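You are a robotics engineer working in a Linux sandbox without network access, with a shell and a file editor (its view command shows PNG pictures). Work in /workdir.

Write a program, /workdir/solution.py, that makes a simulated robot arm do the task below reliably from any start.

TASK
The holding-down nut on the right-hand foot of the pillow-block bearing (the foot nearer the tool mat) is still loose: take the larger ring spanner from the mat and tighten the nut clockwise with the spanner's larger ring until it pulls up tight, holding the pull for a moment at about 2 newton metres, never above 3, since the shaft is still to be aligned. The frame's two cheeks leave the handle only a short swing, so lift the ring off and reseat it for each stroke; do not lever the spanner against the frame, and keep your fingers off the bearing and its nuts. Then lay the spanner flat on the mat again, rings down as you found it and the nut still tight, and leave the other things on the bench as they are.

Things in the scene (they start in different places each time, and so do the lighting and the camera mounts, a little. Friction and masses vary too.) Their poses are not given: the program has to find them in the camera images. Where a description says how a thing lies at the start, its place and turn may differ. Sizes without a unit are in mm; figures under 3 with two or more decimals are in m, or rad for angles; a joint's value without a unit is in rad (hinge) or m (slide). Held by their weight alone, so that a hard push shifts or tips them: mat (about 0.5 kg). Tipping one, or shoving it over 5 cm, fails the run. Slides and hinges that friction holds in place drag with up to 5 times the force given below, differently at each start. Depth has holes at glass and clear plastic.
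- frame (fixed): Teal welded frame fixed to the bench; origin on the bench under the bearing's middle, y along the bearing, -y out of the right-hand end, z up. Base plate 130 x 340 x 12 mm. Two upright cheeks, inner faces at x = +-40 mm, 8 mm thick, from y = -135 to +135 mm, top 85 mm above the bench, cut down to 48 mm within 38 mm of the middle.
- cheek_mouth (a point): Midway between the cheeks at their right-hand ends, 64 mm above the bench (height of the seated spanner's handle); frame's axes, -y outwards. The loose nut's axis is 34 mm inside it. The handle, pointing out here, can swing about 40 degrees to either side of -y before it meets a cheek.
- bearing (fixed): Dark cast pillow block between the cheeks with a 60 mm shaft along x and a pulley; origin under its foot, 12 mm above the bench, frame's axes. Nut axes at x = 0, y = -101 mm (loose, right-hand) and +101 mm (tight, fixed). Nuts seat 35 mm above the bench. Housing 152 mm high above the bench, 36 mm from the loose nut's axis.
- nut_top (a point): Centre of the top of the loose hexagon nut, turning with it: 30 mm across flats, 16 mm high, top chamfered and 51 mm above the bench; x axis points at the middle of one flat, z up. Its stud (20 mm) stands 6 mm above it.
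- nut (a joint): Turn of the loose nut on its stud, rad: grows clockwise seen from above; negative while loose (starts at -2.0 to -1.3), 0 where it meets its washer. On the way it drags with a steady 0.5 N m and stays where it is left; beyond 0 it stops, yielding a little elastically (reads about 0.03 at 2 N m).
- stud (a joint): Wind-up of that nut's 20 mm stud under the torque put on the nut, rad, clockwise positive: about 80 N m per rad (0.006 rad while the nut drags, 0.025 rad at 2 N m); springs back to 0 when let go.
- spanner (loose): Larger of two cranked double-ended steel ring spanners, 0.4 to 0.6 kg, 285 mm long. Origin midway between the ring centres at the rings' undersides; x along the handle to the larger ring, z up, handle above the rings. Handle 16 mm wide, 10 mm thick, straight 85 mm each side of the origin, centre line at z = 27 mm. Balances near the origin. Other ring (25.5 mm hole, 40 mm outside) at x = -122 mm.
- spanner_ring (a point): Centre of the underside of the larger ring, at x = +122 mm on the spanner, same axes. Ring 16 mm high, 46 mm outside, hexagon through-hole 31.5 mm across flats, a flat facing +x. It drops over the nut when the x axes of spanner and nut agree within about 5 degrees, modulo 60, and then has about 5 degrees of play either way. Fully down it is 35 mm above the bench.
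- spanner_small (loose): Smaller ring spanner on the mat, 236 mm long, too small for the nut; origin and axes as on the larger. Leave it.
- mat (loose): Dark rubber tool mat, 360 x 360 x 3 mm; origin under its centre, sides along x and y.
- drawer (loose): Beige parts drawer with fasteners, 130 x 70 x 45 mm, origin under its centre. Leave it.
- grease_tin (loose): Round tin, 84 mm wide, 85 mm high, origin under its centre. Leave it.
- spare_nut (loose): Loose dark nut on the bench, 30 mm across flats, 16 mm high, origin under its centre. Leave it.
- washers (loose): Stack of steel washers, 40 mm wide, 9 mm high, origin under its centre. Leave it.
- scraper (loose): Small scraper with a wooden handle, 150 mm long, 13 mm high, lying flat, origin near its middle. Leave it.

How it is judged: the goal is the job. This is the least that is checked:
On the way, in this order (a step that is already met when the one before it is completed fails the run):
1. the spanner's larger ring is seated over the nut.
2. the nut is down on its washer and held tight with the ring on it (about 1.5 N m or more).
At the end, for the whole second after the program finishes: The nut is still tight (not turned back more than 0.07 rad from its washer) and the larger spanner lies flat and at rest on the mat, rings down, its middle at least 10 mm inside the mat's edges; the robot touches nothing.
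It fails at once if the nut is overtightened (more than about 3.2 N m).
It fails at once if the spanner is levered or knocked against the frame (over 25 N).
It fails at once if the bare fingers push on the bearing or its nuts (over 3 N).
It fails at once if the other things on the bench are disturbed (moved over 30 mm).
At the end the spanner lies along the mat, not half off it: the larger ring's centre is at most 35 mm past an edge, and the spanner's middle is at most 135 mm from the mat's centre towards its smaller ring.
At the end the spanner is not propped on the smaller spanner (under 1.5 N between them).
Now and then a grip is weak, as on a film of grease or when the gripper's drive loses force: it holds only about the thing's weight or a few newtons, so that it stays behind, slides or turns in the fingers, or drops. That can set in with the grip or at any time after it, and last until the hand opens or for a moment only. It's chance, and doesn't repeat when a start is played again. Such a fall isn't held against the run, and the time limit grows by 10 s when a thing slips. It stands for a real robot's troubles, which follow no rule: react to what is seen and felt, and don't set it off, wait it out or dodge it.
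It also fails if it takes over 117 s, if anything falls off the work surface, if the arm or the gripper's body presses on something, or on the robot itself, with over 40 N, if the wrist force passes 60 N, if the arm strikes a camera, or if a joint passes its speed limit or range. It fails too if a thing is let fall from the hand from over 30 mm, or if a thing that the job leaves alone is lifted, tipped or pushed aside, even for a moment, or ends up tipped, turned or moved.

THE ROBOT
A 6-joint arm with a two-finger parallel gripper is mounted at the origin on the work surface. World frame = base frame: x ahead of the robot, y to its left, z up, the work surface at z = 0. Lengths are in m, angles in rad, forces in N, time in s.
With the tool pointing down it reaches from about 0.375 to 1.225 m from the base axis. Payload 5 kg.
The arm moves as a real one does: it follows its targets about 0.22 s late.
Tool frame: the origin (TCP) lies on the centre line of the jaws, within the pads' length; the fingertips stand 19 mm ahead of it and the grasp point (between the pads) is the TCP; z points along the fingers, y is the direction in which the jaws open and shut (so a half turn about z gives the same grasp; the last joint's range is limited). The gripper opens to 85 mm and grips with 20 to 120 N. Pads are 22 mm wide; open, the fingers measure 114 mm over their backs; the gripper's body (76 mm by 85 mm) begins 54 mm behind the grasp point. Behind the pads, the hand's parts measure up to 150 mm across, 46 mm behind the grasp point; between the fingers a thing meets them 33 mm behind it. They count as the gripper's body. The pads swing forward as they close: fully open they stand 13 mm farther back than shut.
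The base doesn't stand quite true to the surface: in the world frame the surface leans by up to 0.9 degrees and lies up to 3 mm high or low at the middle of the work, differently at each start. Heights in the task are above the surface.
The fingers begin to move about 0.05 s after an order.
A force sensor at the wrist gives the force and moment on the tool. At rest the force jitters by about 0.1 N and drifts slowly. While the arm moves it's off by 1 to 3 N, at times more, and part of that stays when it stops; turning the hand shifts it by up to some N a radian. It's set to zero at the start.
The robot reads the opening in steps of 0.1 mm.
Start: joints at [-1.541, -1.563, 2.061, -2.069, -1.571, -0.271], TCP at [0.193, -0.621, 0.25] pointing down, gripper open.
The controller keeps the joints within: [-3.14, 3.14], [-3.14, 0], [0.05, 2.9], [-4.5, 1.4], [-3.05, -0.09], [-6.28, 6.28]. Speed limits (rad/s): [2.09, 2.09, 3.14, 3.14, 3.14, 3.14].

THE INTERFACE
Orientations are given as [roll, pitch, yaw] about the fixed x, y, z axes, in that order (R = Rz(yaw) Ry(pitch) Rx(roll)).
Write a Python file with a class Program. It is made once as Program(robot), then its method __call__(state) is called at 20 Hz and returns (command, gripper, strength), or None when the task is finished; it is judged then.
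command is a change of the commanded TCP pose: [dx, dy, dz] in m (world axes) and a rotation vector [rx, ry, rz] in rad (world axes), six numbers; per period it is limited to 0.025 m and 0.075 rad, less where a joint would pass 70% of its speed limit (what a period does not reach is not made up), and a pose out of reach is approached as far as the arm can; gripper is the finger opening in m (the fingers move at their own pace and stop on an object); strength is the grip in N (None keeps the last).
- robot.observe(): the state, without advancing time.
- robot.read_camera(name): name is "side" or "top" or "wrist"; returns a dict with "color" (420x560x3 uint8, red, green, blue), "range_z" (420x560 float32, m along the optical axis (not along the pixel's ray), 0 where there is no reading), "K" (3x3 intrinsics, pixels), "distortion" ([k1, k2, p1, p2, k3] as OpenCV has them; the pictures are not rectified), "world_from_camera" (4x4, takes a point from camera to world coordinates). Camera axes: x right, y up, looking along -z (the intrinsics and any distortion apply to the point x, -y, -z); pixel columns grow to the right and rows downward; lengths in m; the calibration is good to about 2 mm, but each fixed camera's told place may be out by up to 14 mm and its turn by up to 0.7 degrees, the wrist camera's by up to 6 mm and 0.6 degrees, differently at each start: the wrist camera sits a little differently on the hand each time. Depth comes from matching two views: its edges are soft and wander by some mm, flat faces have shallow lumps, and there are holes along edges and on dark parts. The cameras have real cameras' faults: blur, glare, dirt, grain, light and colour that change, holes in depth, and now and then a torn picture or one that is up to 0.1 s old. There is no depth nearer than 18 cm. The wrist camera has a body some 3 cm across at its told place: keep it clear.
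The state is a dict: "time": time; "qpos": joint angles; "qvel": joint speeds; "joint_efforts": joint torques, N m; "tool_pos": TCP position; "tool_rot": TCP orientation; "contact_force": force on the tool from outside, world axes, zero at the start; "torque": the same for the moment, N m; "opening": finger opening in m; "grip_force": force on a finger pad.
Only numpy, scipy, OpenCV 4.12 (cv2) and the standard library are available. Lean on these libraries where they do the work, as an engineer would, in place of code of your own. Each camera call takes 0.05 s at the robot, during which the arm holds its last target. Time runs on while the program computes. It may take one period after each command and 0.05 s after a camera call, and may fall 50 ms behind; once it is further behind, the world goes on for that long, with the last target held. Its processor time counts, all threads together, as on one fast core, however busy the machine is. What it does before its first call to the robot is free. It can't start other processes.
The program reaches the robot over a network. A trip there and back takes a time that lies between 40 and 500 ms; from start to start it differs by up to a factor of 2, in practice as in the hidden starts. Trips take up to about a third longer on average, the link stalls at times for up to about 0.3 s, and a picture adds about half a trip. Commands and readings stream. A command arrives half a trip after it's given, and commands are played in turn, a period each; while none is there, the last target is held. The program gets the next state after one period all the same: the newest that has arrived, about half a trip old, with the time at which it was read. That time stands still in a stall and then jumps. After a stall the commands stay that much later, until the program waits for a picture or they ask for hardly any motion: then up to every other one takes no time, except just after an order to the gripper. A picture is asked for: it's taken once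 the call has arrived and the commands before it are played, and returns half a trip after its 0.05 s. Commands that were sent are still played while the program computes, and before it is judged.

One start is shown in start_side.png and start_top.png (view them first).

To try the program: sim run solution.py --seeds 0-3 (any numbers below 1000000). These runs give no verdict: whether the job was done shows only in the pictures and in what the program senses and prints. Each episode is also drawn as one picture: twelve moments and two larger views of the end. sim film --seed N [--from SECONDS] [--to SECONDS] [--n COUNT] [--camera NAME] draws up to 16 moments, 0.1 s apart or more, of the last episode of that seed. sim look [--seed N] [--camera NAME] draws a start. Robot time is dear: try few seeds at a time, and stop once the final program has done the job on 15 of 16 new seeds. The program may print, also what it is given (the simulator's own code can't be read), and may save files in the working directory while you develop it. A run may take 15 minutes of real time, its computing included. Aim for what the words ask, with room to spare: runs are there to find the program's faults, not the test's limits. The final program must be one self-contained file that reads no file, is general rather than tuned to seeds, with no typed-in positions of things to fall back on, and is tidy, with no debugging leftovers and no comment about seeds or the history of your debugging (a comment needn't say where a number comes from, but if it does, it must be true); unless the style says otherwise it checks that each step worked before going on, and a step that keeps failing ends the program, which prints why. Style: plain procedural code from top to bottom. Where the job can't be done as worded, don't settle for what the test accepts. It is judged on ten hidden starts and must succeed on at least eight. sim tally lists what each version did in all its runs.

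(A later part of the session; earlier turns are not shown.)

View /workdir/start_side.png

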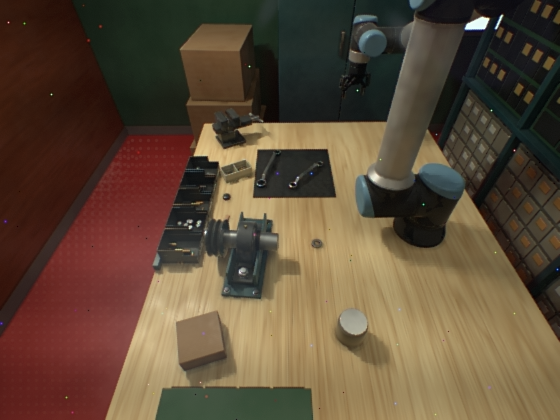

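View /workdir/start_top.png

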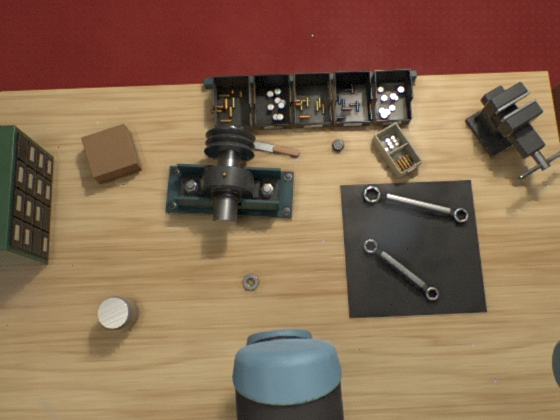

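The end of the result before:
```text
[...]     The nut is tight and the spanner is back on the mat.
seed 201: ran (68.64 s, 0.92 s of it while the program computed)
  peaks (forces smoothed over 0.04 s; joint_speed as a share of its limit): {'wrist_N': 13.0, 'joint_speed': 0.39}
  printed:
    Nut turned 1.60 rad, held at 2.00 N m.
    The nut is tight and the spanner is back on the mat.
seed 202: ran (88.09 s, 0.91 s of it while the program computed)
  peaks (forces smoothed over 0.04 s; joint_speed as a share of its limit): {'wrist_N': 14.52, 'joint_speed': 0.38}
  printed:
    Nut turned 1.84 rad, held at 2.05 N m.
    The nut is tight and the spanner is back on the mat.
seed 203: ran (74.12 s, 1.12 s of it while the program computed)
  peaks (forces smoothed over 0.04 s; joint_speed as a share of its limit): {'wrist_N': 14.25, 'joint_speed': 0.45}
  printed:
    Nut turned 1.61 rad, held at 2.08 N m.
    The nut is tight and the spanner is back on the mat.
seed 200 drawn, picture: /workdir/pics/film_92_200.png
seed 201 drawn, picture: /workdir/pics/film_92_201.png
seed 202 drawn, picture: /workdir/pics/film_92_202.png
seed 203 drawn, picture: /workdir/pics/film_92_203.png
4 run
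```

```bash
cd /workdir && sim run solution.py --seeds 204-209
```

View /workdir/pics/film_92_202.png

```text
seed 204: ran (65.56 s, 0.96 s of it while the program computed)
  peaks (forces smoothed over 0.04 s; joint_speed as a share of its limit): {'wrist_N': 15.18, 'joint_speed': 0.44}
  printed:
    Nut turned 1.71 rad, held at 2.10 N m.
    The nut is tight and the spanner is back on the mat.
seed 205: ran (70.89 s, 0.92 s of it while the program computed)
  peaks (forces smoothed over 0.04 s; joint_speed as a share of its limit): {'wrist_N': 15.28, 'joint_speed': 0.43}
  printed:
    Nut turned 1.36 rad, held at 2.16 N m.
    The nut is tight and the spanner is back on the mat.
seed 206: ran (90.28 s, 1.07 s of it while the program computed)
  peaks (forces smoothed over 0.04 s; joint_speed as a share of its limit): {'wrist_N': 15.09, 'joint_speed': 0.43}
  printed:
    Slip at 19.2 s: the grip gave way.
    Nut turned 1.96 rad, held at 2.08 N m.
    The nut is tight and the spanner is back on the mat.
seed 207: ran (65.54 s, 0.93 s of it while the program computed)
  peaks (forces smoothed over 0.04 s; joint_speed as a share of its limit): {'wrist_N': 15.8, 'joint_speed': 0.42}
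  printed:
    Nut turned 1.48 rad, held at 2.02 N m.
    The nut is tight and the spanner is back on the mat.
seed 208: ran (66.74 s, 1.13 s of it while the program computed)
  peaks (forces smoothed over 0.04 s; joint_speed as a share of its limit): {'wrist_N': 15.26, 'joint_speed': 0.42}
  printed:
    Nut turned 1.32 rad, held at 2.11 N m.
    The nut is tight and the spanner is back on the mat.
seed 209: ran (66.23 s, 1.37 s of it while the program computed)
  peaks (forces smoothed over 0.04 s; joint_speed as a share of its limit): {'wrist_N': 17.33, 'joint_speed': 0.46}
  printed:
    Nut turned 1.58 rad, held at 2.19 N m.
    The nut is tight and the spanner is back on the mat.
seed 204 drawn, picture: /workdir/pics/film_98_204.png
seed 205 drawn, picture: /workdir/pics/film_98_205.png
seed 206 drawn, picture: /workdir/pics/film_98_206.png
seed 207 drawn, picture: /workdir/pics/film_98_207.png
seed 208 drawn, picture: /workdir/pics/film_98_208.png
seed 209 drawn, picture: /workdir/pics/film_98_209.png
6 run
```

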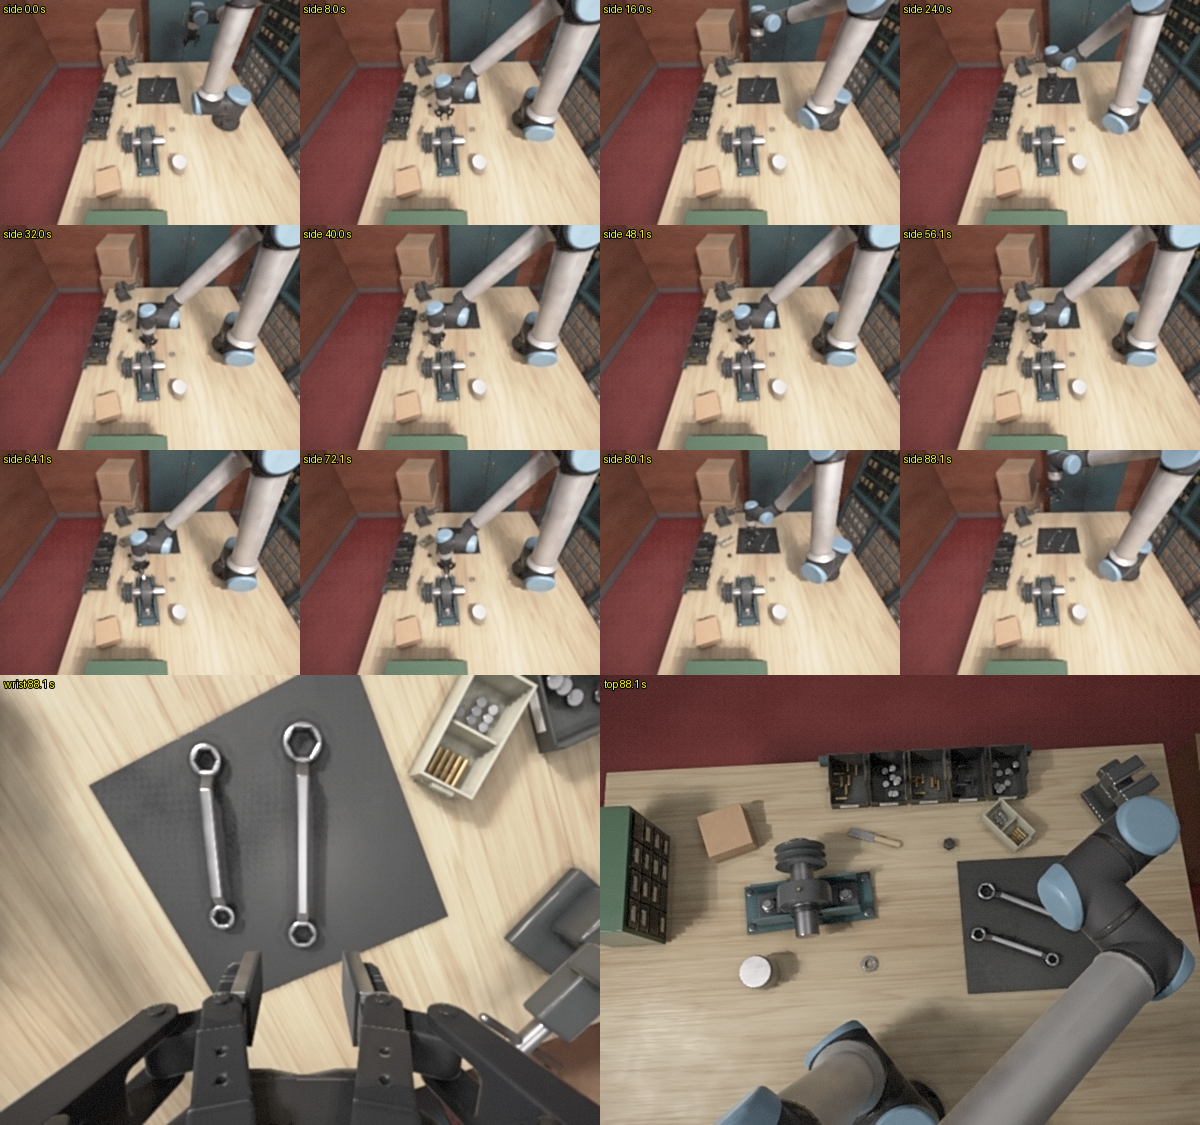

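```bash
cd /workdir && sim run solution.py --seeds 210-215; sim tally | tail -7; python3 - <<'E'
import cv2,glob,numpy as np,os
ims=[]
for s in range(200,216):
    f=max(glob.glob('pics/film_*_%d.png'%s),key=os.path.getmtime);im=cv2.imread(f)[675:,:600]
    ims.append(cv2.putText(cv2.resize(im,(440,330)),str(s),(360,25),0,.8,(0,0,255),2))
cv2.imwrite('m.png',np.vstack([np.hstack(ims[i:i+4]) for i in range(0,16,4)]))
E
```

View /workdir/m.png

```text
seed 210: ran (88.07 s, 0.83 s of it while the program computed)
  peaks (forces smoothed over 0.04 s; joint_speed as a share of its limit): {'wrist_N': 15.76, 'joint_speed': 0.39}
  printed:
    Nut turned 1.80 rad, held at 2.17 N m.
    The nut is tight and the spanner is back on the mat.
seed 211: ran (70.25 s, 0.97 s of it while the program computed)
  peaks (forces smoothed over 0.04 s; joint_speed as a share of its limit): {'wrist_N': 14.43, 'joint_speed': 0.38}
  printed:
    Nut turned 1.33 rad, held at 2.17 N m.
    The nut is tight and the spanner is back on the mat.
seed 212: ran (72.89 s, 1.08 s of it while the program computed)
  peaks (forces smoothed over 0.04 s; joint_speed as a share of its limit): {'wrist_N': 14.75, 'joint_speed': 0.37}
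  printed:
    Nut turned 1.61 rad, held at 2.02 N m.
    The nut is tight and the spanner is back on the mat.
seed 213: ran (70.67 s, 0.97 s of it while the program computed)
  peaks (forces smoothed over 0.04 s; joint_speed as a share of its limit): {'wrist_N': 16.17, 'joint_speed': 0.44}
  printed:
    Nut turned 1.58 rad, held at 2.00 N m.
    The nut is tight and the spanner is back on the mat.
seed 214: ran (84.14 s, 1.16 s of it while the program computed)
  peaks (forces smoothed over 0.04 s; joint_speed as a share of its limit): {'wrist_N': 15.34, 'joint_speed': 0.35}
  printed:
    Nut turned 1.92 rad, held at 2.19 N m.
    The nut is tight and the spanner is back on the mat.
seed 215: stopped at 117.01 s: out of time (117.01 s, 1.02 s of it while the program computed)
  peaks (forces smoothed over 0.04 s; joint_speed as a share of its limit): {'wrist_N': 26.83, 'joint_speed': 0.36}
  printed:
    The ring caught on top of the nut; trying again.
    Slip at 72.9 s: the spanner yields in the fingers.
    The ring caught on top of the nut; trying again.
    The ring is not driving the nut; reseating it.
    The nut does not stand where the stroke should have left it.
seed 210 drawn, picture: /workdir/pics/film_104_210.png
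seed 211 drawn, picture: /workdir/pics/film_104_211.png
seed 212 drawn, picture: /workdir/pics/film_104_212.png
seed 213 drawn, picture: /workdir/pics/film_104_213.png
seed 214 drawn, picture: /workdir/pics/film_104_214.png
seed 215 drawn, picture: /workdir/pics/film_104_215.png
6 run
version 16, dbg.py: 1 runs, on seeds 105; peak wrist force 18 N, highest fall 0 mm, largest shift of a thing to be left alone 0 mm
version 17, ex4.py: 1 runs, on seeds 105; peak wrist force 19 N, highest fall 0 mm, largest shift of a thing to be left alone 0 mm
version 18, dbg.py: 3 runs, on seeds 8,17,105; peak wrist force 46 N, highest fall 0 mm, largest shift of a thing to be left alone 0 mm
version 19, inj.py: 3 runs, on seeds 8,17,105; peak wrist force 61 N, highest fall 21 mm, largest shift of a thing to be left alone 12 mm
version 20, inj.py: 3 runs, on seeds 8,17,105; peak wrist force 27 N, highest fall 35 mm, largest shift of a thing to be left alone 46 mm
version 21, ex5.py: 1 runs, on seeds 8; peak wrist force 17 N, highest fall 0 mm, largest shift of a thing to be left alone 0 mm
version 22, solution.py as it stands: 16 runs, on seeds 200-215; peak wrist force 27 N, highest fall 0 mm, largest shift of a thing to be left alone 0 mm
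```

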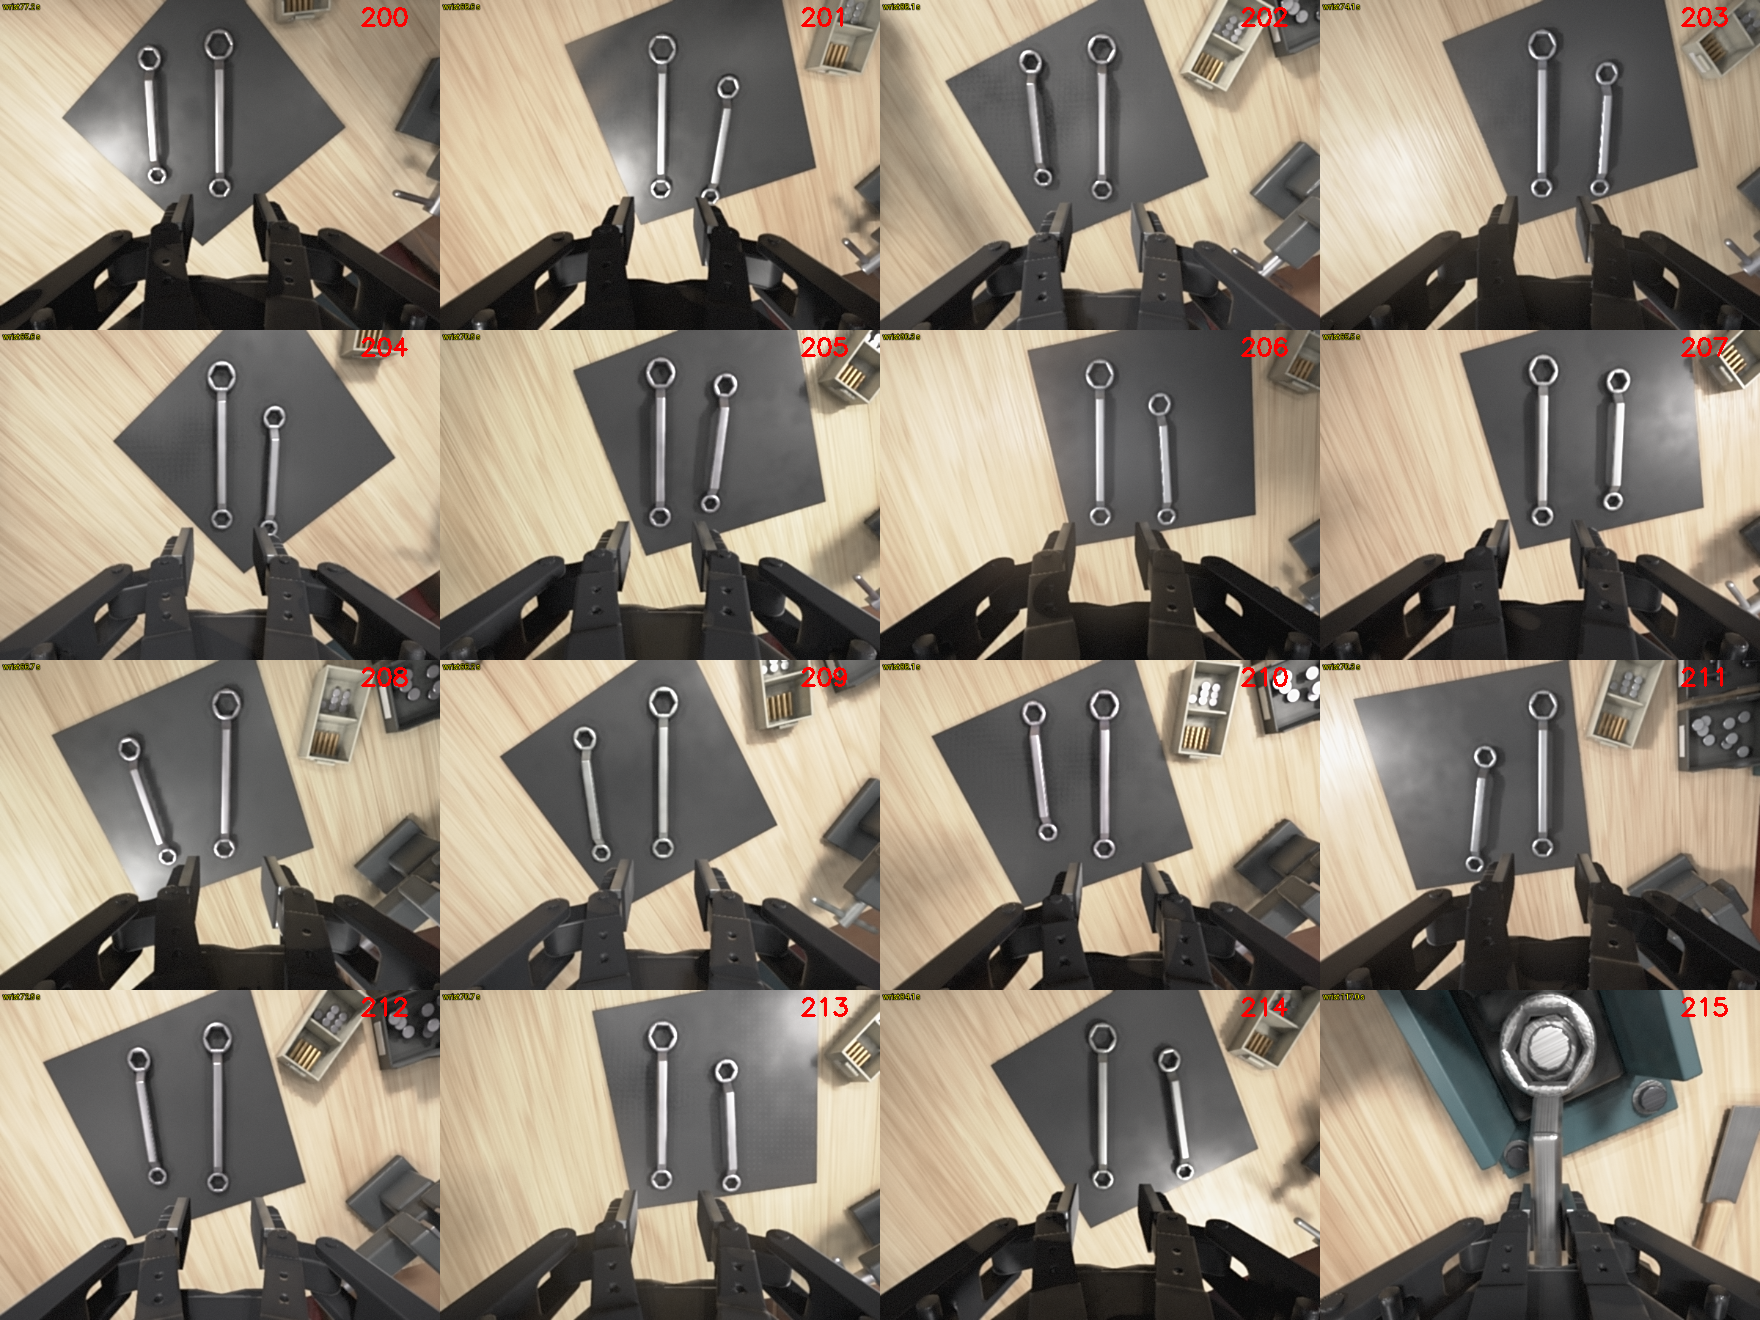

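```bash
cd /workdir && sim film --seed 215 --from 28 --to 112 --n 16 --camera wrist; sim film --seed 17 --from 23 --to 36 --n 8 --camera top; python3 -c "import ast;ast.parse(open('solution.py').read())"; grep -n -i "seed\|debug\|open(" solution.py
```

```text
picture: /workdir/pics/part_13_215.png
picture: /workdir/pics/part_14_17.png
```

View /workdir/pics/part_13_215.png

View /workdir/pics/part_14_17.png

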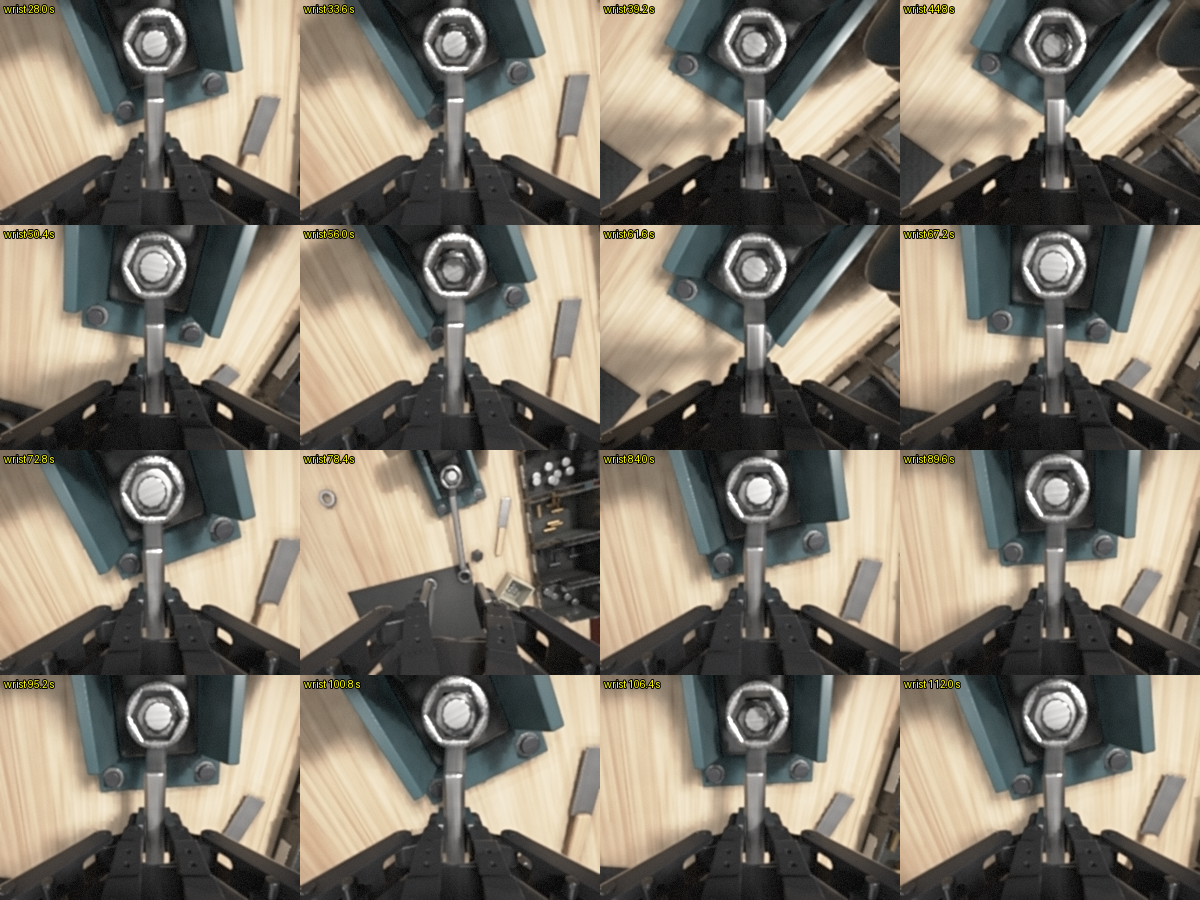

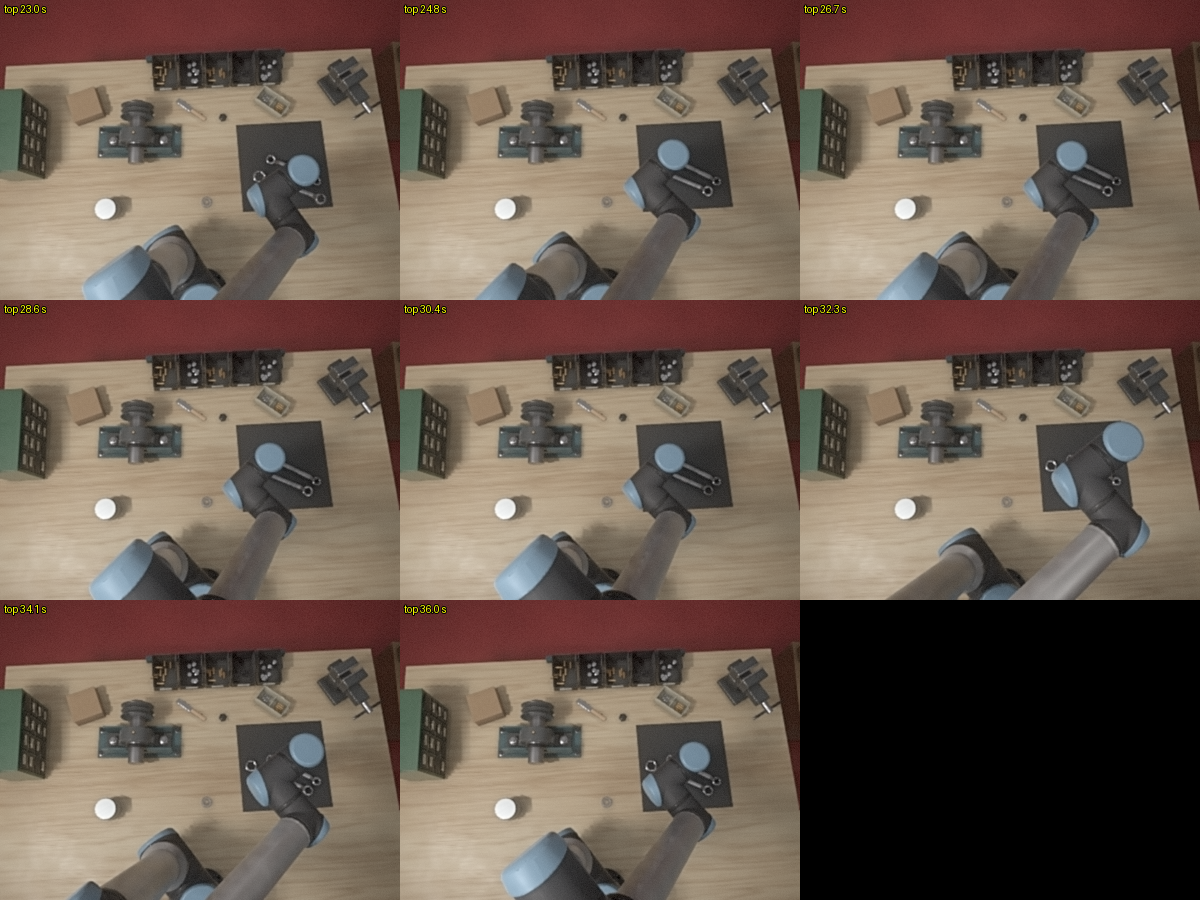

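View /workdir/pics/film_87_8.png

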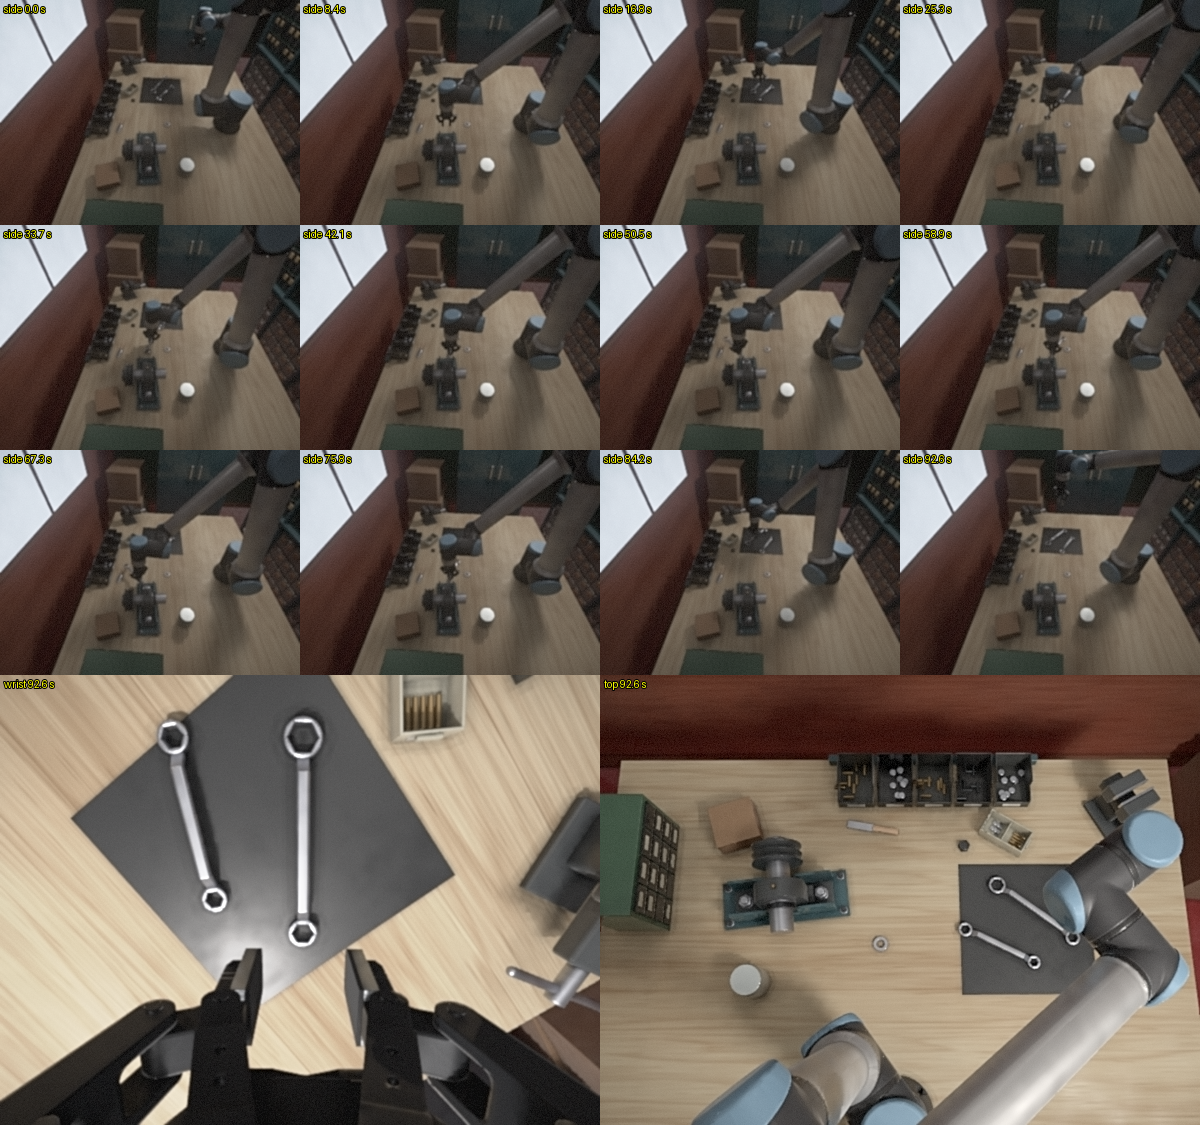

